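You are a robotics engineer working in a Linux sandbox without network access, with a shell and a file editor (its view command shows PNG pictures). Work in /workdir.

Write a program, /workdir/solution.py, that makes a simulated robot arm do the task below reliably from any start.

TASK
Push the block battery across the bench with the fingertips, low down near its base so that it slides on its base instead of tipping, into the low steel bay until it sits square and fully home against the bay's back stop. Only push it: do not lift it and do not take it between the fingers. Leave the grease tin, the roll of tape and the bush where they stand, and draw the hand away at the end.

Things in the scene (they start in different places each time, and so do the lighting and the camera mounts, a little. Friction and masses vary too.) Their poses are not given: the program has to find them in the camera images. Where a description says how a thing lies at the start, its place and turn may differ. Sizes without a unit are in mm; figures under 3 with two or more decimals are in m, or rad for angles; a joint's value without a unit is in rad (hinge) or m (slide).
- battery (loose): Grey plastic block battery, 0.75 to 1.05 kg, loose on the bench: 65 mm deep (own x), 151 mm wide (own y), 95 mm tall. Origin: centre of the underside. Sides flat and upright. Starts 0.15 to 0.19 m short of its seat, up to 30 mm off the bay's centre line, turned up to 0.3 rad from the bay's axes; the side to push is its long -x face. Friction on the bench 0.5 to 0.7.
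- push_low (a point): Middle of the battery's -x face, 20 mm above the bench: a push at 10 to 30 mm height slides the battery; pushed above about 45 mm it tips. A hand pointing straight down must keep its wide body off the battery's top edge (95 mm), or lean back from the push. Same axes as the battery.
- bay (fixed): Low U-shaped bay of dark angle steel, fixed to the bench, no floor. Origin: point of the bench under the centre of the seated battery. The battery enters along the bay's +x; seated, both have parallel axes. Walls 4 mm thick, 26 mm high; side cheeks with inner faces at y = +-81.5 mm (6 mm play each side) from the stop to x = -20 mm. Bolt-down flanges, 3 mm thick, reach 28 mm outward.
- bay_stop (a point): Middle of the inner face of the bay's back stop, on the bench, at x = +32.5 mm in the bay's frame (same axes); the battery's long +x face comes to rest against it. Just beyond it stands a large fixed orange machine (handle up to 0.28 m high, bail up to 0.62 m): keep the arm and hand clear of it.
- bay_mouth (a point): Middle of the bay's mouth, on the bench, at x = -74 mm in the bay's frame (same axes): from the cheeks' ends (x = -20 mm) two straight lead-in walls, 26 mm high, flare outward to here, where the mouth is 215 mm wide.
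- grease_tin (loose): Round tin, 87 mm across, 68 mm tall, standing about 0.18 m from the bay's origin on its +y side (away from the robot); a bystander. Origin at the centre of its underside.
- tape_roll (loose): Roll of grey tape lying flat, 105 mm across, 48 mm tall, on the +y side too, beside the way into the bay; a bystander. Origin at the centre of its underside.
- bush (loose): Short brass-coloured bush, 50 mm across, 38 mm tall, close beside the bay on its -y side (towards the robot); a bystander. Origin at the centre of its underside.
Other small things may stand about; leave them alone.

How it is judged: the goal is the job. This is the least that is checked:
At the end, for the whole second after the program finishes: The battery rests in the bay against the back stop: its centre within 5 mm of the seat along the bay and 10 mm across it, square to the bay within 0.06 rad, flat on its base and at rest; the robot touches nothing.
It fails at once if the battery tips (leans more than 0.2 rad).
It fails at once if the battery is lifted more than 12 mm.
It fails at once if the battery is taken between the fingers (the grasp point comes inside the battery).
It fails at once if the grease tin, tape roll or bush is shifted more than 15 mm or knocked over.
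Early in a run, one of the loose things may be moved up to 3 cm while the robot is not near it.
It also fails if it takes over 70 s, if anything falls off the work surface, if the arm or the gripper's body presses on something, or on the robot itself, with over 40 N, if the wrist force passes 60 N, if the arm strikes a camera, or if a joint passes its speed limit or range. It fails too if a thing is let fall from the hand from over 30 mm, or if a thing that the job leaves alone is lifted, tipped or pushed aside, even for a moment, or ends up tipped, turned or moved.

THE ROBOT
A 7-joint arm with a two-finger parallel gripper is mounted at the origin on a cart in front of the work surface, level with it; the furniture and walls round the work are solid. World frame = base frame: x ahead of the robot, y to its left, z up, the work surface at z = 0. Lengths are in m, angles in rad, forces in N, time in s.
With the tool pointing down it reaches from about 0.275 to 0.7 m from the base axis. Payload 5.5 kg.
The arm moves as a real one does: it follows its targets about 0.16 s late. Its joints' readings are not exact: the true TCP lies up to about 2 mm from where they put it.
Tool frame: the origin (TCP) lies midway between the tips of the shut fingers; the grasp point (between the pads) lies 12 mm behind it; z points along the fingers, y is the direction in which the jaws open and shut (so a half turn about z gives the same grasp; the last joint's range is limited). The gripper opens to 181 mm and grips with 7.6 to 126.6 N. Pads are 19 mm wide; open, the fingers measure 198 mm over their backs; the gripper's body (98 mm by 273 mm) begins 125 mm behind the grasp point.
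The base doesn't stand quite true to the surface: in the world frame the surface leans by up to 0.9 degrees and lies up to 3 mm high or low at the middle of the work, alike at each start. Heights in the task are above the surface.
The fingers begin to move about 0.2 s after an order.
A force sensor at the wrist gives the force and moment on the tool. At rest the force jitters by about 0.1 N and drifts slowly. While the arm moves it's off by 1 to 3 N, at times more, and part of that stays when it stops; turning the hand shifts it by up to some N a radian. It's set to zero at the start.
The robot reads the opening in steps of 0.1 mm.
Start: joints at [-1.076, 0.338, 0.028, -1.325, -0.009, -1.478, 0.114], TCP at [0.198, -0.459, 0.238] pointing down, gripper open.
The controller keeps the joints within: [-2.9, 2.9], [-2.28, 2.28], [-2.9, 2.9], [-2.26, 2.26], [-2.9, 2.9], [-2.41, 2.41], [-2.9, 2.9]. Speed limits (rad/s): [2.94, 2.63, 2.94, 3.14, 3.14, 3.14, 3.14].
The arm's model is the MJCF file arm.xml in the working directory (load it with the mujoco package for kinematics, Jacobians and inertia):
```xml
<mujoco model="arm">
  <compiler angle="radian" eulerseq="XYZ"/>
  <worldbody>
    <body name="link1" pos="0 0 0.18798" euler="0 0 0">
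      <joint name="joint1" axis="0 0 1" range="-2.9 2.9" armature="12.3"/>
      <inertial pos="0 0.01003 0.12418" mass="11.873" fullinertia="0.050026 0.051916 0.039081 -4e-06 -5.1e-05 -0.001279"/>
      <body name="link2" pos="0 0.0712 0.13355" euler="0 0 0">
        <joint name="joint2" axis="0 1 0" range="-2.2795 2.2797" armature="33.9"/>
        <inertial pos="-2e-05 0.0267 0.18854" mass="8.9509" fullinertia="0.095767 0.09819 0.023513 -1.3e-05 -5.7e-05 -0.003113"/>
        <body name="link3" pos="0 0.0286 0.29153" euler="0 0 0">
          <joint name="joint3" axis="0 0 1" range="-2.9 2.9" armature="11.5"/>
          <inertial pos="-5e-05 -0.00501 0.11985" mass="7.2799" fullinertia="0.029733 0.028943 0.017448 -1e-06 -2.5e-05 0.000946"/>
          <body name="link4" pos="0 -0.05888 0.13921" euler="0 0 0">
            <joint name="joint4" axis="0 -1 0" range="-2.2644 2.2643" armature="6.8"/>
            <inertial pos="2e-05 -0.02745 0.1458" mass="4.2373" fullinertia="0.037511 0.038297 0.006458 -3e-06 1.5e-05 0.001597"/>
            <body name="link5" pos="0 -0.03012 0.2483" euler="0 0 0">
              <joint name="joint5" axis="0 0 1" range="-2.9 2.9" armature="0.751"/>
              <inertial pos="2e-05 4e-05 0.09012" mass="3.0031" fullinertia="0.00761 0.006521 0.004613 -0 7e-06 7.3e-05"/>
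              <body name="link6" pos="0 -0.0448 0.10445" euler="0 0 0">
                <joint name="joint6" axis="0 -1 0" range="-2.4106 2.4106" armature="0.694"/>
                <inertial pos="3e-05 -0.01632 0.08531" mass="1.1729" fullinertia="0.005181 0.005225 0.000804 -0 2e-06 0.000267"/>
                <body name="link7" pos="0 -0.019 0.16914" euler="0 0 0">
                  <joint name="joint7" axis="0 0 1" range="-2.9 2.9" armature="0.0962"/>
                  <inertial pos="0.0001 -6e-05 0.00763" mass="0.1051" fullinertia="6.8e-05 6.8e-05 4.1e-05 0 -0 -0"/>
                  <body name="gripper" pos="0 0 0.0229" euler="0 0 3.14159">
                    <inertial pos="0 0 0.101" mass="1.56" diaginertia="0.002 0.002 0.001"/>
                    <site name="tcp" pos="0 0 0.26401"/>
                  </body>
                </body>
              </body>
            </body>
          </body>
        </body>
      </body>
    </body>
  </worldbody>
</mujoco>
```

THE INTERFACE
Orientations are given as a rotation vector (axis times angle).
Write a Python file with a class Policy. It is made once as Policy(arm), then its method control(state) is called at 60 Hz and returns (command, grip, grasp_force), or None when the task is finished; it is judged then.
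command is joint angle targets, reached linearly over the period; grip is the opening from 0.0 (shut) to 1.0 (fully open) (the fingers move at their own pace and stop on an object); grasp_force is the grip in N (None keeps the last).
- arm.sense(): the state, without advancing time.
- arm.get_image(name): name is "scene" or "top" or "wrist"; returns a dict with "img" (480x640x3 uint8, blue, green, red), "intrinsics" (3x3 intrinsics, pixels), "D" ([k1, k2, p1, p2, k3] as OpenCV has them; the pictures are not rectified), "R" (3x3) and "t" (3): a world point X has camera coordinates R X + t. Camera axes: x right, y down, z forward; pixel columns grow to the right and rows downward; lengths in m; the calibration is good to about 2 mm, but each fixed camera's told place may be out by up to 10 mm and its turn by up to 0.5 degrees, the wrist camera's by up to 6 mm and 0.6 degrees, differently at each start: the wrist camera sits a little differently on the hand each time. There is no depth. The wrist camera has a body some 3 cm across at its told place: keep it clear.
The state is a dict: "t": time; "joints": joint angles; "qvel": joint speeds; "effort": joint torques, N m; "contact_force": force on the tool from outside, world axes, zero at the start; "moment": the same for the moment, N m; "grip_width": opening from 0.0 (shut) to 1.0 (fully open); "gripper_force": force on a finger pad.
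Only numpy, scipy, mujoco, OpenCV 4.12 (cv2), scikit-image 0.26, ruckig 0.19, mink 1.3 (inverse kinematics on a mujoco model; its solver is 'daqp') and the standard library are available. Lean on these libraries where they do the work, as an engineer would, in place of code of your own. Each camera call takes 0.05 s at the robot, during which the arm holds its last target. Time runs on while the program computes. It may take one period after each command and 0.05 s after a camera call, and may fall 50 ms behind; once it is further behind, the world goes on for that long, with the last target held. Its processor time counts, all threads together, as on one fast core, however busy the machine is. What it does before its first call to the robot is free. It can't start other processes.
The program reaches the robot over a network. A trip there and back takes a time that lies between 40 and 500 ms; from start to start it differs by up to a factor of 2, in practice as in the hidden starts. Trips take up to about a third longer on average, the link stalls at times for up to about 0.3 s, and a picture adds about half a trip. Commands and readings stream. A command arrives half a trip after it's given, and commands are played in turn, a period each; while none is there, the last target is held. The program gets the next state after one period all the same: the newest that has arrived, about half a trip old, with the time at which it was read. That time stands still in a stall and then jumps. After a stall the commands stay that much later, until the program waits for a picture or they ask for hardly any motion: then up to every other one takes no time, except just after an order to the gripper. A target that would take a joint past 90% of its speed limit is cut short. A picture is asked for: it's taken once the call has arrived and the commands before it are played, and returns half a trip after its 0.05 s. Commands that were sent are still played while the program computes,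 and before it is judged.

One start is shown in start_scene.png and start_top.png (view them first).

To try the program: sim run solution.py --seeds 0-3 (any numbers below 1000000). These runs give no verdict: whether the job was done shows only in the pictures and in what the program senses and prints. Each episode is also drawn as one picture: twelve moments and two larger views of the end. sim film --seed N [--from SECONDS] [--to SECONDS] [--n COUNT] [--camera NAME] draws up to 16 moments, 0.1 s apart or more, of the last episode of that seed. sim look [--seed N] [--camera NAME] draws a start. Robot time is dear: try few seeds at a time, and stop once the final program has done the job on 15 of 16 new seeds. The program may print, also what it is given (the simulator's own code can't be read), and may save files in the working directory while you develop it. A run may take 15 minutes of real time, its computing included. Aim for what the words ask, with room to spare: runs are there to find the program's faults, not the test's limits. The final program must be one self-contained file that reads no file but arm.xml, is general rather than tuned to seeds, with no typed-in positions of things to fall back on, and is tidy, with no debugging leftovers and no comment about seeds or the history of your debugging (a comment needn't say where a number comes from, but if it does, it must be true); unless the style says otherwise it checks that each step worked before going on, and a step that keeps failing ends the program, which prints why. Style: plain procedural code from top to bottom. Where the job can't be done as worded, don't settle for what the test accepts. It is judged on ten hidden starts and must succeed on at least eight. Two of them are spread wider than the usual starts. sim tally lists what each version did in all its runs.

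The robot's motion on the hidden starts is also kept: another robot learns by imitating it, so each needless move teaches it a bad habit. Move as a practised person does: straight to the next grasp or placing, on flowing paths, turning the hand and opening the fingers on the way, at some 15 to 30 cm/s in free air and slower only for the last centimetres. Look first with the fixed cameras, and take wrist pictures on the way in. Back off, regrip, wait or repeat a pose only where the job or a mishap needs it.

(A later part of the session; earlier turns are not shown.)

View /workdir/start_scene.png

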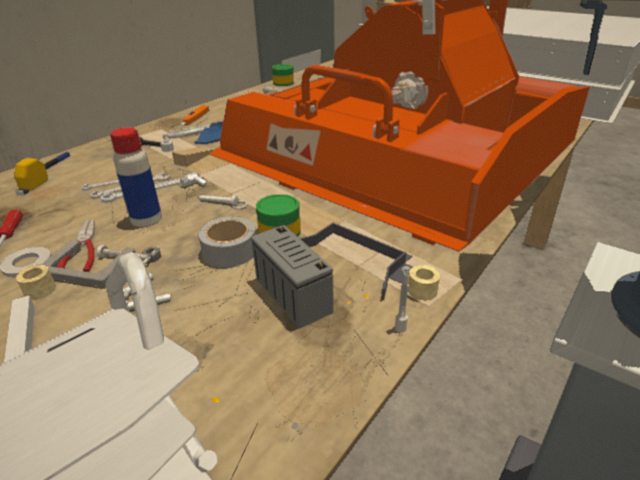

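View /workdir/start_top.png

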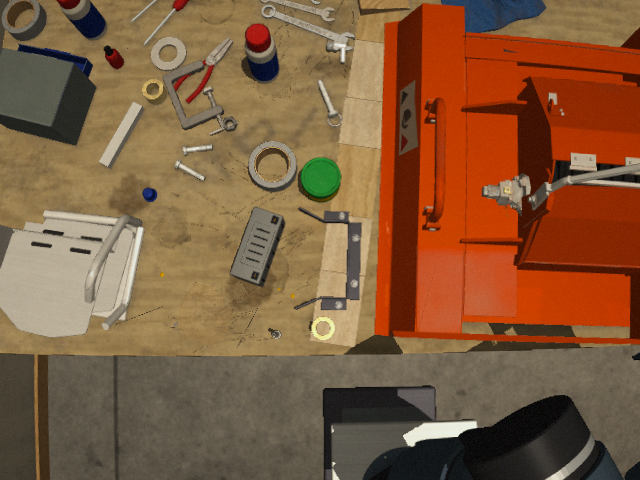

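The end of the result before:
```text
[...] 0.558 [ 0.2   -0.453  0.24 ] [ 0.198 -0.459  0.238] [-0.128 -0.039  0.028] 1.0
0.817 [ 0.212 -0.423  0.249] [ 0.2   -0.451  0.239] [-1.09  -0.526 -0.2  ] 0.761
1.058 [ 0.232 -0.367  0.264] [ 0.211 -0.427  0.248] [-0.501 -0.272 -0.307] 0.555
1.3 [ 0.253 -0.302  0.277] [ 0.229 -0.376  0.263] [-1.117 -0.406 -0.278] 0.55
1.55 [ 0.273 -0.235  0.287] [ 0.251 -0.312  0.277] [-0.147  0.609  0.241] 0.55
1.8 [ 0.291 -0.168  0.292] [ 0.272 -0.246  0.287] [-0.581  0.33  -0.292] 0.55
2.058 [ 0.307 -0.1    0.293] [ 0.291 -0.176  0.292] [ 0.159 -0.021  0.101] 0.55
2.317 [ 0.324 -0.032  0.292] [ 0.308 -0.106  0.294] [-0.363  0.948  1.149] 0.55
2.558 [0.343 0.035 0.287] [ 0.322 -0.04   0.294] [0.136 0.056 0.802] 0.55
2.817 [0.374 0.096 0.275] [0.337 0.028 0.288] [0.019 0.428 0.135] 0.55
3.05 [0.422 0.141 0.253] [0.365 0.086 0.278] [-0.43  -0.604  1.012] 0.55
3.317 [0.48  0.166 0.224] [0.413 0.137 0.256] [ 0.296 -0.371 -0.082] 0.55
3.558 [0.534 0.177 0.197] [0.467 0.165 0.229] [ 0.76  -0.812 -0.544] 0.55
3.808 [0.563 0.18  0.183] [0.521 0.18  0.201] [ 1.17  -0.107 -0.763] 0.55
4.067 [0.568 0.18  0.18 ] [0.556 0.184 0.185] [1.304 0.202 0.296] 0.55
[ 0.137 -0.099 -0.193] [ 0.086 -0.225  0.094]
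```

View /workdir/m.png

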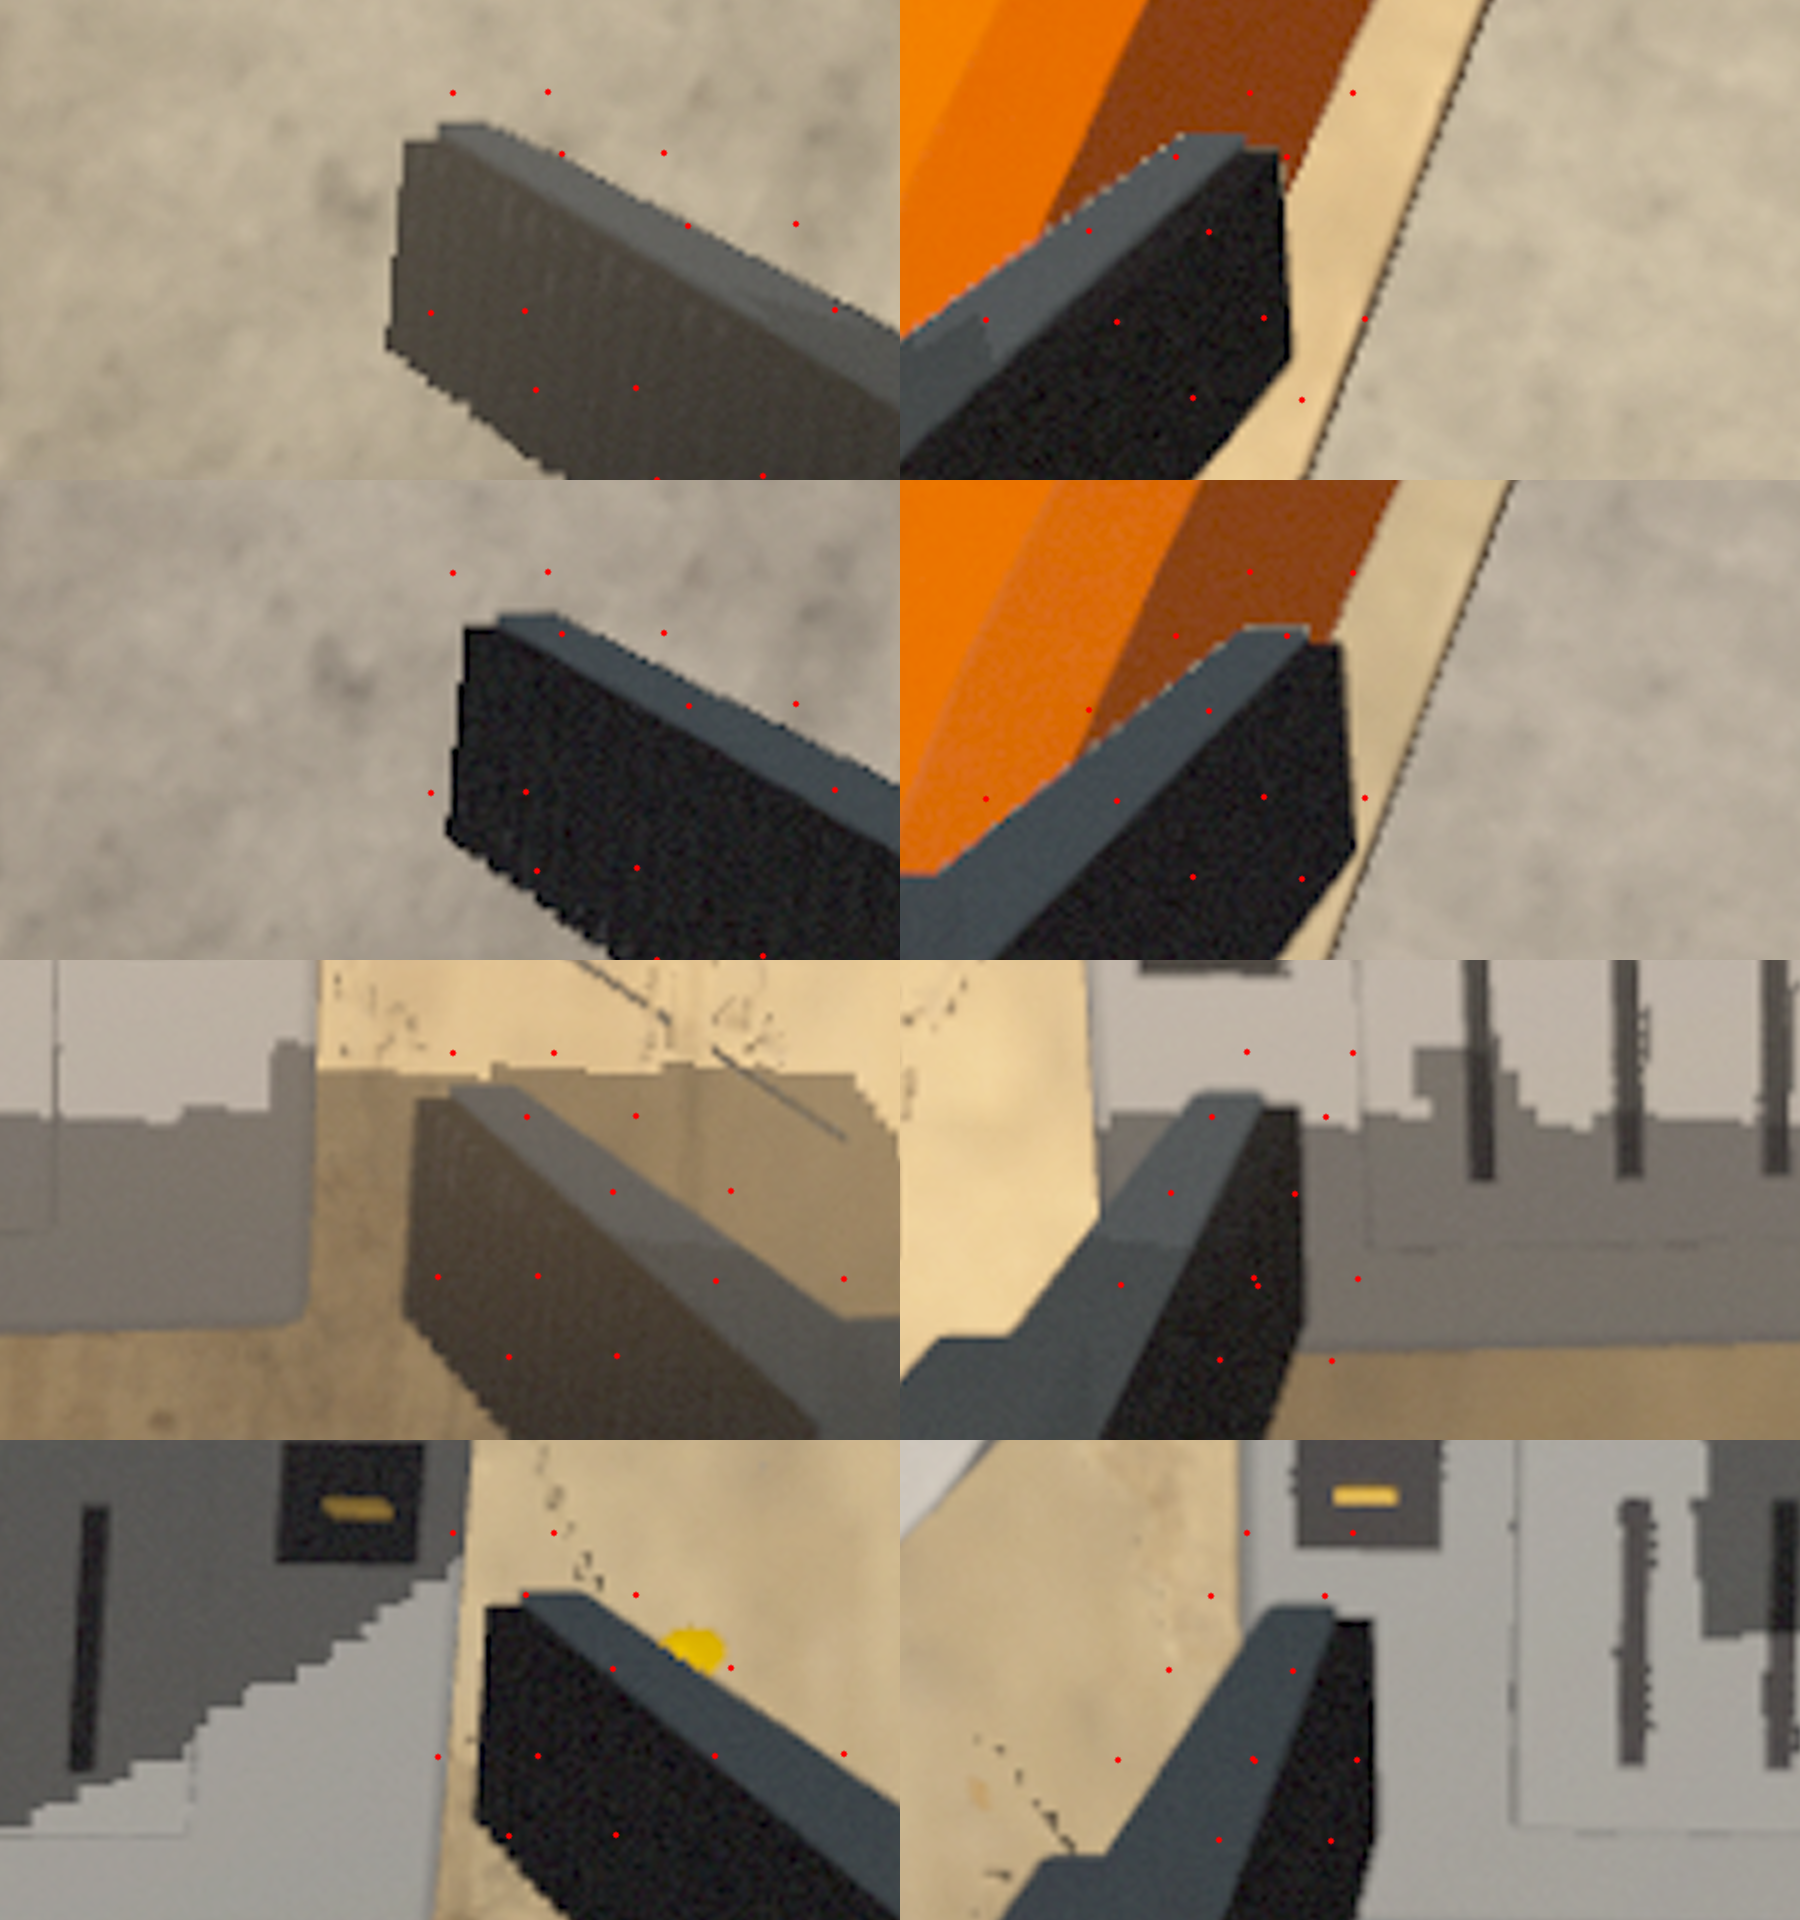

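```bash
cd /workdir; cat > solution.py <<'E'
"""Push the battery into its bay with two spread fingertips.

The top camera finds the battery; a wrist picture on the way in measures the battery, the bay and
the tape roll; the fingertips then steer the battery along a planned curve and feel for the stop.

A flat pose is (x, y, yaw). A hand pose is (x, y, z, yaw, lean): the point midway between the
fingertips' leading edges, the direction of the push, and how far the hand leans back from it.
"""
import cv2
import mink
import mujoco
import numpy as np
from ruckig import InputParameter, Ruckig, Trajectory
from scipy.interpolate import BSpline
from scipy.ndimage import map_coordinates
from scipy.optimize import least_squares
from scipy.spatial.transform import Rotation

cv2.setNumThreads(1)
MODEL = mujoco.MjModel.from_xml_path("arm.xml")
DT = 1 / 60

# Things, m
HALF_DEPTH, HALF_WIDTH, HEIGHT = 0.0325, 0.0755, 0.095
MOUTH, THROAT, BACK = np.array([[-0.074, 0.1075], [-0.020, 0.0815], [0.0325, 0.0815]])
WALL, WALL_HEIGHT, FLANGE, FLANGE_HEIGHT = 0.004, 0.026, 0.028, 0.003
TAPE_RADIUS, TAPE_HEIGHT = 0.0525, 0.048
WORK_AREA = np.array([0.5, 0.28, -np.pi / 2])  # middle of the searched bench, facing the machine

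# Robot, m
STROKE = 0.181
TIP_EDGE = 0.0105  # leading edge of the fingertips, ahead of the TCP
SHOULDER, WRIST_TO_TCP, EASY_REACH = np.array([0, 0, 0.3215]), 0.456, 0.745

# Motion
PUSH_GRIP = 0.58
PUSH_HEIGHT = 0.019
START_LEAN, END_LEAN = 0.13, 0.40  # little where reach is short, more next to the machine
AIR_SPEED, TOUCH_SPEED, PUSH_SPEED, CREEP_SPEED = 0.28, 0.04, 0.08, 0.005
CREEP_FROM, CREEP_TO = -0.003, 0.008  # along the bay, from the seat
BUMP_FORCE, JAM_FORCE, SEAT_FORCE = 12.0, 25.0, 15.0
SEAT_TOLERANCE = 0.004
TRIES = 3


# ---------------------------------------------------------------- geometry

def turn(yaw):
    return np.array([[np.cos(yaw), -np.sin(yaw)], [np.sin(yaw), np.cos(yaw)]])


def place(pose, xy):
    """World place of points given in the frame of a flat pose."""
    return pose[:2] + np.asarray(xy) @ turn(pose[2]).T


def relative(frame, pose):
    """A flat pose seen from another."""
    return np.r_[(pose[:2] - frame[:2]) @ turn(frame[2]), pose[2] - frame[2]]


def prism(footprint, low, high):
    return np.array([[x, y, z] for z in (low, high) for x, y in footprint])


def strip(a, b, width):
    """Footprint of a strip on the left of the line from a to b."""
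    left = turn(np.pi / 2) @ (b - a) * width / np.linalg.norm(b - a)
    return [a, b, b + left, a + left]


def posed(points, pose, z):
    return np.c_[place(pose, points[:, :2]), points[:, 2] + z]


def spline(points, samples=200):
    """Smooth curve from the first control point to the last."""
    knots = np.r_[0, 0, 0, np.linspace(0, 1, len(points) - 2), 1, 1, 1]
    return BSpline(knots, np.array(points), 3)(np.linspace(0, 1, samples))


CORNERS = np.array([[1, 1], [1, -1], [-1, -1], [-1, 1]]) * [HALF_DEPTH, HALF_WIDTH]
BATTERY_PARTS = [prism(CORNERS, 0, HEIGHT)]
BAY_PARTS = [part * [1, side, 1] for side in (1, -1) for part in (
    prism(strip(MOUTH, THROAT, WALL), 0, WALL_HEIGHT),
    prism(strip(THROAT, BACK, WALL), 0, WALL_HEIGHT),
    prism(strip(THROAT, BACK, FLANGE), 0, FLANGE_HEIGHT))]
BAY_PARTS += [prism(strip(BACK, BACK * [1, -1], WALL), 0, WALL_HEIGHT),
              prism(strip(BACK, BACK * [1, -1], FLANGE), 0, FLANGE_HEIGHT)]


# ---------------------------------------------------------------- vision

def project(cam, points):
    p = points @ cam["R"].T + cam["t"]
    p = p[..., :2] / p[..., 2:]
    r2 = np.minimum(p[..., :1] ** 2 + p[..., 1:] ** 2, 1.5)
    return p * (1 + cam["D"][0] * r2) * cam["intrinsics"][0, 0] + cam["intrinsics"][:2, 2]


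def cues(cam):
    """Log brightness; warmth (high on wood, low on grey, in light or shade); the orange mask."""
    blue, green, red = cv2.split(cv2.GaussianBlur(cam["img"].astype(np.float32), (0, 0), 0.6) + 8)
    orange = ((red > 1.75 * green) & (red > 2.5 * blue)).astype(np.uint8)
    return cv2.log(green), cv2.log(red / blue), cv2.dilate(orange, np.ones((5, 5))) > 0


def plan_view(cam, image, pose, z, half, step):
    """The image as seen straight down on the plane at height z: rows along x, columns along y."""
    x, y = (np.arange(-n, n + 1) * step for n in np.round(np.array(half) / step))
    xy = place(pose, np.stack(np.meshgrid(x, y, indexing="ij"), -1))
    uv = project(cam, np.dstack([xy, np.full(xy.shape[:2], z)])).astype(np.float32)
    return cv2.remap(image, uv, None, cv2.INTER_LINEAR, borderMode=cv2.BORDER_REPLICATE)


def best_match(view, pose, step, turns, score):
    """Flat pose and value of the highest score(view) over all places and the given turns."""
    rows, columns = view.shape
    middle = np.array([rows - 1, columns - 1]) / 2
    found = []
    for angle in turns:
        matrix = cv2.getRotationMatrix2D(middle[::-1], -np.degrees(angle), 1)
        scores = score(cv2.warpAffine(view, matrix, (columns, rows)))
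        peak = np.unravel_index(scores.argmax(), scores.shape)
        found.append((scores[peak], *place(pose, turn(angle) @ (peak - middle) * step), pose[2] + angle))
    value, *where = max(found)
    return np.array(where), value


def find_battery(cam, brightness, around, spread, turns):
    """Rough pose from the five dark slits and two terminals on the lid, or None."""
    def lid_score(dark):  # offsets and sizes in cells of 2 mm
        slit, terminal = cv2.blur(dark, (1, 15)), cv2.blur(dark, (7, 7))
        marks = sum(np.roll(slit, 8 * k, 1) for k in range(-2, 3))
        marks += sum(np.roll(terminal, (-9, k), (0, 1)) for k in (-30, 30))
        return marks / 7 - 0.5 * np.sqrt(np.abs(cv2.blur(dark * dark, (73, 29))))

    view = plan_view(cam, brightness, around, HEIGHT, (spread + 0.06, spread + 0.09), 0.002)
    dark = np.clip(cv2.GaussianBlur(view, (0, 0), 3) - view, -0.3, 0.3)
    pose, value = best_match(dark, around, 0.002, turns, lid_score)
    return pose if value > 0.07 else None


def find_bay(cam, steel, orange, battery):
    """Rough pose from the dark lead-ins and cheeks ahead of the battery."""
    step, half = 0.003, (0.12, 0.21)
    around = np.r_[place(battery, (0.16, 0)), battery[2]]
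    view = plan_view(cam, steel, around, WALL_HEIGHT / 2, half, step)
    dark = np.minimum(cv2.morphologyEx(view, cv2.MORPH_BLACKHAT, np.ones((15, 15))), 0.6)
    dark *= 1 - plan_view(cam, orange.astype(np.float32), around, WALL_HEIGHT / 2, half, step)
    template = np.zeros((61, 91), np.float32)
    for line, offset, weight in (((MOUTH, THROAT, BACK), 0.002, 1.0), ((MOUTH, THROAT, BACK), -0.013, -0.7),
                                 ((MOUTH, (MOUTH + THROAT) / 2), 0.017, -0.7)):
        for side in (1, -1):
            cells = (np.array(line) + [0, offset]) * [1, side] / step + [30, 45]
            cv2.polylines(template, [np.round(cells[:, ::-1]).astype(np.int32)], False, weight)
    return best_match(dark, around, step, np.arange(-0.66, 0.67, 0.04),
                      lambda v: cv2.filter2D(v, -1, template, borderType=cv2.BORDER_CONSTANT))[0]


def find_tape(cam, warmth, bay):
    """Centre of the grey ring beside the way into the bay, or None."""
    step = 0.003
    around = np.r_[place(bay, (-0.13, 0.18)), bay[2]]
    view = plan_view(cam, warmth, around, TAPE_HEIGHT, (0.13, 0.13), step)
    radius = np.hypot(*np.mgrid[-22:23, -22:23]) * step
    ring, core = np.abs(radius - 0.046) < 0.005, np.abs(radius - 0.031) < 0.005
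    outside = np.abs(radius - 0.060) < 0.005
    template = ((core | outside) / np.sum(core | outside) - ring / ring.sum()).astype(np.float32)
    pose, value = best_match(view, around, step, [0], lambda v: cv2.filter2D(v, -1, template))
    return pose[:2] if value > 0.15 else None


def outline(cam, parts, hidden):
    """Visible points on the silhouette of convex parts, with their outward normals in the image."""
    hulls = [cv2.convexHull(project(cam, part).astype(np.float32), returnPoints=False)[:, 0] for part in parts]
    covered = hidden.astype(np.uint8)
    points, normals = [], []
    for part, hull in zip(parts, hulls):
        corners, pixels = part[hull], project(cam, part[hull])
        cv2.fillConvexPoly(covered, np.round(pixels).astype(np.int32), 1)
        for i in range(len(hull)):
            along = pixels[i] - pixels[i - 1]
            length = np.linalg.norm(along)
            count = int(length / 3)
            for share in (np.arange(count) + 0.5) / max(count, 1):
                points.append(corners[i - 1] + share * (corners[i] - corners[i - 1]))
                normals.append([along[1] / length, -along[0] / length])
    points, normals = np.array(points), np.array(normals)
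    beside = project(cam, points) + 2.5 * normals
    seen = map_coordinates(covered, beside.T[::-1], order=0, cval=1) == 0
    return points[seen], normals[seen]


def edge_steps(image, pixels, normals, offsets):
    """Outward rise of the image at the given offsets along each normal."""
    at = pixels[:, None] + offsets[:, None] * normals[:, None]
    outer, inner = (map_coordinates(image, (at + k * normals[:, None]).T[::-1], order=1, mode="nearest").T
                    for k in (1, -1))
    return outer - inner


def fit_outline(cam, image, hidden, parts, pose, z, z_doubt):
    """Refine a flat pose and height on the image's edges. Also gives the outline length that agrees, in px."""
    fit = np.r_[pose, z]
    for reach in (7, 4, 2.5):
        points, normals = outline(cam, [posed(part, fit[:3], fit[3]) for part in parts], hidden)
        if len(points) < 10:
            return pose, z, 0
        local = np.c_[(points[:, :2] - fit[:2]) @ turn(fit[2]), points[:, 2] - fit[3]]
        pixels, offsets = project(cam, points), np.arange(-reach, reach + 0.1, 0.25)
        steps = edge_steps(image, pixels, normals, offsets)
        edges = pixels + offsets[steps.argmax(1), None] * normals
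        weights = np.clip(steps.max(1) / 0.15 - 0.5, 0, 1)

        def misses(p):
            return np.sum((project(cam, posed(local, p[:3], p[3])) - edges) * normals, 1)

        fit = least_squares(lambda p: np.r_[weights * misses(p), [(p[3] - z) / z_doubt] * 4], fit,
                            loss="soft_l1" if reach > 5 else "cauchy", f_scale=0.7, x_scale=[1, 1, 10, 1],
                            max_nfev=10).x
    return fit[:3], fit[3], 3 * np.sum((weights > 0.5) & (np.abs(misses(fit)) < 1.2))


def hand_parts(opening):
    """Pads and steel of the two fingertips, in a frame with x as the tool's and z up the fingers."""
    gap = STROKE * opening / 2
    pad = prism([(x, gap + y) for x in (-0.0092, 0.0092) for y in (0, 0.003)], 0, 0.02)
    steel = prism([(x, gap + y) for x in (-TIP_EDGE, TIP_EDGE) for y in (0.003, 0.0075)], 0, 0.02)
    return [part * [1, side, 1] for part in (pad, steel) for side in (1, -1)]


def calibrate_wrist(cam, brightness, state):
    """The wrist camera with its mounting error taken out by where it sees the fingertips."""
    tcp, axes = tool_frame(state["joints"])
    axes = axes * [1, -1, -1]
    on_hand = dict(cam, R=cam["R"] @ axes, t=cam["R"] @ tcp + cam["t"])
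    parts, nothing = hand_parts(state["grip_width"]), np.zeros(brightness.shape, bool)
    points, normals = outline(on_hand, parts, nothing)
    shifts = np.mgrid[-0.011:0.0111:0.001, -0.011:0.0111:0.001, 0:1].reshape(3, -1).T
    steps = edge_steps(cv2.GaussianBlur(brightness, (0, 0), 1.5),
                       project(on_hand, points + shifts[:, None]).reshape(-1, 2),
                       np.tile(normals, (len(shifts), 1)), np.zeros(1))
    rough = shifts[np.minimum(steps, 0.4).reshape(len(shifts), -1).sum(1).argmax()]
    pose, z, agreed = fit_outline(on_hand, brightness, nothing, parts, rough, 0, 0.005)
    if agreed < 100:
        return cam
    rotation = on_hand["R"] @ Rotation.from_euler("z", pose[2]).as_matrix() @ axes.T
    return dict(cam, R=rotation, t=on_hand["R"] @ np.r_[pose[:2], z] + on_hand["t"] - rotation @ tcp)


def survey(cam, state, battery, bay):
    """Battery, bay, tape and bench height from a wrist picture, or None. A known bay is kept."""
    brightness, warmth, orange = cues(cam)
    cam = calibrate_wrist(cam, brightness, state)
    battery = find_battery(cam, brightness, battery, 0.05, np.arange(-0.4, 0.41, 0.05))
    if battery is None:
        return None
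    battery, bench, agreed = fit_outline(cam, warmth, orange, BATTERY_PARTS, battery, 0, 0.005)
    if agreed < 200:
        return None
    if bay is None:
        steel = warmth + 0.4 * brightness
        bay, _, agreed = fit_outline(cam, steel, orange, BAY_PARTS, find_bay(cam, steel, orange, battery),
                                     bench, 0.001)
        if agreed < 120:
            return None
    return battery, bay, find_tape(cam, warmth, bay), bench


# ---------------------------------------------------------------- paths

def plan_slide(battery, bay, tape):
    """Poses of the battery in the bay's frame, from where it is to just past the seat.

    It is lined up before it reaches the cheeks, with as little sideways drag on the fingertips
    and as even a load on the two as the room between the lead-ins and the tape allows.
    """
    start = relative(bay, battery)
    lined_up = min(max(THROAT[0] - HALF_DEPTH - 0.003, start[0] + 0.025), CREEP_FROM)
    x = np.linspace(min(start[0], lined_up - 0.001), lined_up, 40)
    basis = spline(np.eye(6), len(x))

    def poses(free):
        return np.c_[x, basis @ np.vstack([start[1:], free.reshape(3, 2), np.zeros((2, 2))])]

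    def costs(free):
        _, y, yaw = poses(free).T
        c, s = np.cos(yaw), np.sin(yaw)
        dx, dy = np.diff(x), np.diff(y)
        travel = np.hypot(dx, dy)
        drag = np.arctan2(dy, dx) - (yaw[1:] + yaw[:-1]) / 2
        off_centre = HALF_DEPTH * np.sin(drag) + 0.005 * np.diff(yaw) / travel
        corner_x = x + np.outer(CORNERS[:, 0], c) - np.outer(CORNERS[:, 1], s)
        corner_y = y + np.outer(CORNERS[:, 0], s) + np.outer(CORNERS[:, 1], c)
        room = np.interp(corner_x, [MOUTH[0] - 0.03, MOUTH[0], THROAT[0]], [0.16, MOUTH[1], THROAT[1]])
        terms = [drag / 0.35, off_centre / 0.04, np.maximum(0.006 + np.abs(corner_y) - room, 0).ravel() / 0.001]
        if tape is not None:
            tx, ty = (tape - bay[:2]) @ turn(bay[2])
            along, across = (tx - x) * c + (ty - y) * s, (ty - y) * c - (tx - x) * s
            gap = np.hypot(np.maximum(np.abs(along) - HALF_DEPTH, 0), np.maximum(np.abs(across) - HALF_WIDTH, 0))
            terms.append(np.maximum(TAPE_RADIUS + 0.012 - gap, 0) / 0.002)
        return np.concatenate(terms)

    guess = np.outer([0.85, 0.55, 0.25], start[1:]).ravel()
    free = least_squares(costs, guess, x_scale=[1, 10] * 3, max_nfev=20, ftol=1e-4).x
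    straight = np.linspace([lined_up, 0, 0], [CREEP_TO, 0, 0], 30)[1:]
    return np.vstack([poses(free), straight])


def hand_at(pose, x, z, lean):
    """Hand pose on the centre line of a flat pose, facing along it."""
    return np.r_[place(pose, (x, 0)), z, pose[2], lean]


def swing_path(start, goal):
    """From the start to the bench, close round the robot's base and so clear of the machine."""
    via = [((0.26, -0.30, 0.30), 0.1), ((0.31, -0.04, 0.32), 0.35), ((0.36, 0.19, 0.29), 0.7)]
    return spline([start, *(np.r_[p, start[3:] + k * (goal[3:] - start[3:])] for p, k in via), goal])


def push_path(slide, bay, bench):
    """Hand poses that keep both fingertips on the battery's rear face along the slide."""
    lean = np.interp(slide[:, 0], [-0.17, -0.02], [START_LEAN, END_LEAN])
    return np.array([hand_at(np.r_[place(bay, p[:2]), bay[2] + p[2]], -HALF_DEPTH, bench + PUSH_HEIGHT, a)
                     for p, a in zip(slide, lean)])


def descent_path(start, touch):
    """Over the battery's rear edge, down behind it and forward to the touch."""
    face = touch[[0, 1, 3]]
    via = [(-0.02, max(start[2] - 0.025, 0.12), 0.2), (-0.032, 0.10, 0.5), (-0.032, touch[2], 1), (-0.016, touch[2], 1)]
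    return spline([start, *(hand_at(face, x, z, start[4] + k * (touch[4] - start[4])) for x, z, k in via), touch])


def retreat_path(start):
    """Straight back off the face, then up to where the wrist camera sees the battery."""
    face = start[[0, 1, 3]]
    via = [(-0.02, start[2], start[4]), (-0.045, start[2] + 0.01, start[4]), (-0.06, 0.14, 0.25)]
    return spline([start, *(hand_at(face, *point) for point in via)])


def distance_along(path):
    return np.r_[0, np.cumsum(np.linalg.norm(np.diff(path, axis=0) * [1, 1, 1, 0.03, 0.03], axis=1))]


def timed(path, legs=None):
    """A pose for each period. A leg is (distance at its end, top speed, speed at its end)."""
    distance = distance_along(path)
    request, profile = InputParameter(1), Trajectory(1)
    request.max_acceleration, request.max_jerk = [0.6], [3.0]
    reached, t = [], DT
    for end, top_speed, end_speed in legs or [(distance[-1], AIR_SPEED, 0)]:
        request.target_position, request.target_velocity, request.max_velocity = [end], [end_speed], [top_speed]
        Ruckig(1).calculate(request, profile)
        while t < profile.duration:
            reached.append(profile.at_time(t)[0][0])
            t += DT
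        t -= profile.duration
        request.current_position, request.current_velocity = [end], [end_speed]
    return np.column_stack([np.interp(reached + [end], distance, column) for column in path.T])


# ---------------------------------------------------------------- arm

KINEMATICS = mink.Configuration(MODEL)
TOOL_TASK = mink.FrameTask("tcp", "site", position_cost=1.0, orientation_cost=0.3)
ELBOW_TASK = mink.PostureTask(MODEL, cost=[0, 0, 0.02, 0, 0, 0, 0])
ELBOW_TASK.set_target(np.zeros(7))
LIMITS = [mink.ConfigurationLimit(MODEL), mink.VelocityLimit(MODEL, {f"joint{i}": 2.0 for i in range(1, 8)})]


def tool_frame(joints):
    KINEMATICS.update(joints)
    frame = KINEMATICS.get_transform_frame_to_world("tcp", "site")
    return frame.translation(), frame.rotation().as_matrix()


def hand_pose(joints):
    tcp, axes = tool_frame(joints)
    return np.r_[tcp + TIP_EDGE * axes[:, 0], np.arctan2(axes[1, 0], axes[0, 0]), np.arcsin(axes[2, 0])]


def step_joints(joints, pose):
    """Joint targets one period on. At full stretch the hand tilts a little sideways, towards the base."""
    axes = Rotation.from_euler("ZYX", [pose[3], -pose[4], np.pi]).as_matrix()
    stretch = np.linalg.norm(pose[:3] - WRIST_TO_TCP * axes[:, 2] - SHOULDER) - EASY_REACH
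    tilt = 0.11 * np.tanh(np.logaddexp(0, stretch / 0.008) / 4)
    axes = axes @ Rotation.from_euler("x", tilt).as_matrix()
    TOOL_TASK.set_target(mink.SE3.from_rotation_and_translation(mink.SO3.from_matrix(axes),
                                                                pose[:3] - TIP_EDGE * axes[:, 0]))
    KINEMATICS.update(joints)
    return joints + DT * mink.solve_ik(KINEMATICS, [TOOL_TASK, ELBOW_TASK], DT, "daqp", 1e-5, limits=LIMITS)


def follow(robot, poses, stop=None):
    """Send the poses in turn. Returns True if stop(state) cut them short."""
    for pose in poses:
        robot["pose"], robot["joints"] = pose, step_joints(robot["joints"], pose)
        robot["state"] = yield robot["joints"], robot["grip"], None
        if stop is not None and stop(robot["state"]):
            return True
    return False


def fly(robot, path):
    """Move through free air and let the arm catch up. Returns True if it bumped into something."""
    poses = np.vstack([timed(path), [path[-1]] * 6])
    rest = robot["state"]["contact_force"]
    return (yield from follow(robot, poses, lambda s: np.linalg.norm(s["contact_force"] - rest) > BUMP_FORCE))


def push(robot, battery, bay, tape, bench):
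    """Go down behind the battery and push until it resists. Returns where along the bay, or None."""
    slide = plan_slide(battery, bay, tape)
    stroke = push_path(slide, bay, bench)
    descent = descent_path(robot["pose"], stroke[0])
    path = np.vstack([descent, stroke[1:]])
    distance = distance_along(path)[len(descent) - 1:]
    creep = np.interp(CREEP_FROM, slide[:, 0], distance)
    legs = [(distance[0] - 0.006, AIR_SPEED, TOUCH_SPEED), (distance[0] + 0.003, TOUCH_SPEED, TOUCH_SPEED),
            (creep, PUSH_SPEED, CREEP_SPEED)]
    if creep < distance[0] + 0.02:
        legs = [(distance[0] - 0.006, AIR_SPEED, CREEP_SPEED)]
    poses = timed(path, legs + [(distance[-1], CREEP_SPEED, 0)])
    rest = robot["state"]["contact_force"]

    def depth(state):
        return relative(bay, hand_pose(state["joints"])[[0, 1, 3]])[0] + HALF_DEPTH

    def resisted(state):
        limit = SEAT_FORCE if depth(state) > CREEP_FROM - 0.005 else JAM_FORCE
        return np.linalg.norm(state["contact_force"] - rest) > limit

    robot["grip"] = PUSH_GRIP
    stopped = yield from follow(robot, np.vstack([poses, [poses[-1]] * 45]), resisted)
    return depth(robot["state"]) if stopped else None


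# ---------------------------------------------------------------- the job

def job(arm):
    state = arm.sense()
    robot = {"state": state, "joints": state["joints"], "pose": hand_pose(state["joints"]), "grip": 1.0}

    # Find the battery from above.
    for _ in range(TRIES):
        cam = arm.get_image("top")
        battery = find_battery(cam, cues(cam)[0], WORK_AREA, 0.2, np.arange(-0.8, 0.81, 0.08))
        if battery is not None:
            break
    else:
        print("Stopped: the top camera shows no battery.")
        return

    # Swing over to it, where the wrist camera sees both it and the bay.
    if (yield from fly(robot, swing_path(robot["pose"], hand_at(battery, 0.035, 0.185, 0)))):
        print("Stopped: the hand met something on the way to the battery.")
        return

    bay = None
    for _ in range(TRIES):
        # Measure.
        cam = arm.get_image("wrist")
        robot["state"] = arm.sense()
        seen = survey(cam, robot["state"], battery, bay)
        if seen is None:
            print("The wrist picture shows no clear battery and bay.")
            continue
        battery, bay, tape, bench = seen

        # Push it home and draw the hand away.
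        depth = yield from push(robot, battery, bay, tape, bench)
        held = hand_pose(robot["state"]["joints"])
        yield from follow(robot, timed(retreat_path(robot["pose"])))
        if depth is not None and abs(depth) < SEAT_TOLERANCE:
            print(f"Seated: the stop was felt {1000 * depth:+.1f} mm from where it was seen.")
            return
        print("The stop was not felt." if depth is None else f"Resistance {1000 * depth:+.1f} mm from the seat.")
        battery = np.r_[place(held[[0, 1, 3]], (HALF_DEPTH, 0)), held[3]]
    print(f"Stopped: the battery is not known to be seated after {TRIES} tries.")


class Policy:
    def __init__(self, arm):
        self.steps = job(arm)
        self.started = False

    def control(self, state):
        try:
            return self.steps.send(state if self.started else None)
        except StopIteration:
            return None
        finally:
            self.started = True
E
cat > vis.py <<'E'
import pickle,glob,sys,time
import solution as S
from solution import *
np.set_printoptions(precision=4,suppress=True,linewidth=170)
_f=S.fit_outline; rec=[]
def f(cam,image,hidden,parts,pose,z,zd):
    r=_f(cam,image,hidden,parts,pose,z,zd)
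    pts,n=outline(cam,[posed(p,r[0],r[1]) for p in parts],hidden)
    print('   fit',r[0],round(r[1],4),r[2],'/',3*len(pts),'moved',r[0]-pose);rec.append(project(cam,pts));return r
S.fit_outline=f
_b=S.best_match
def b(*a):
    r=_b(*a);print('   match',r[0],round(float(r[1]),3));return r
S.best_match=b
def draw(cam,st,bat,bay=None,k=1.5):
    rec.clear();t=time.process_time();r=survey(cam,st,bat,bay);print('  t',time.process_time()-t)
    im=cv2.resize((255*(cam['img'][:380]/255)**.7).astype('u1'),None,fx=k,fy=k,interpolation=cv2.INTER_CUBIC)
    if r is not None:
        t=time.process_time();sl=plan_slide(*r[:3]);print('  rel',relative(r[1],r[0]),'tape',None if r[2] is None else (r[2]-r[1][:2])@turn(r[1][2]),'plan t',time.process_time()-t)
        if r[2] is not None:
            a=np.linspace(0,6.28,40);rec.append(project(cam,np.c_[r[2]+.0525*np.c_[np.cos(a),np.sin(a)],a*0+.048]))
        for p in sl[:40:8]:
            cv2.polylines(im,[(project(cam,np.c_[place(r[1],place(p,CORNERS)),np.zeros(4)])*k).astype('i4')],True,(255,100,0))
    for P in rec:
        for u in P: cv2.circle(im,tuple(np.round(((u+.5)*k-.5)*4).astype(int)),4,(0,0,255),-1,cv2.LINE_AA,2)
    return im
if __name__=='__main__':
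    o=[]
    for fn in sorted(glob.glob('data/l_*')):
        d=pickle.load(open(fn,'rb'));print(fn);o.append(draw(d['wrist2'],d['st'],d['b'],k=2.5))
    cv2.imwrite('m.png',np.vstack(o))
E
python vis.py
```

View /workdir/m.png

```text
data/l_488_351.pkl
   fit [-0.0025  0.004   0.0106] 0.0043 165 / 291 moved [0.0005 0.     0.0106]
   match [ 0.4992  0.3401 -1.4908] 0.17
   fit [ 0.4986  0.3465 -1.4747] -0.0179 489 / 633 moved [-0.0006  0.0064  0.0161]
   match [ 0.528   0.1707 -1.4547] 37.968
   fit [ 0.5292  0.1704 -1.4289] -0.0055 558 / 657 moved [ 0.0013 -0.0004  0.0258]
   match [ 0.6954  0.1951 -1.4289] 0.607
  t 1.1362147500000006
  rel [-0.1787 -0.0054 -0.0458] tape [-0.001  0.168] plan t 0.015396999000000022
data/l_569_200.pkl
   fit [-0.0049 -0.0018  0.0106] 0.0055 177 / 294 moved [0.0011 0.0012 0.0106]
   match [ 0.5677  0.1983 -1.6508] 0.163
   fit [ 0.5669  0.2057 -1.6759] -0.0203 495 / 630 moved [-0.0008  0.0074 -0.0251]
   match [ 0.5101  0.0597 -1.8159] 25.174
   fit [ 0.508   0.0563 -1.8219] -0.0077 354 / 507 moved [-0.0021 -0.0035 -0.006 ]
   match [ 0.6913  0.0103 -1.8219] 1.122
  t 0.7431067550000003
  rel [-0.1594  0.0199  0.146 ] tape [-0.001  0.189] plan t 0.009811234999999918
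```

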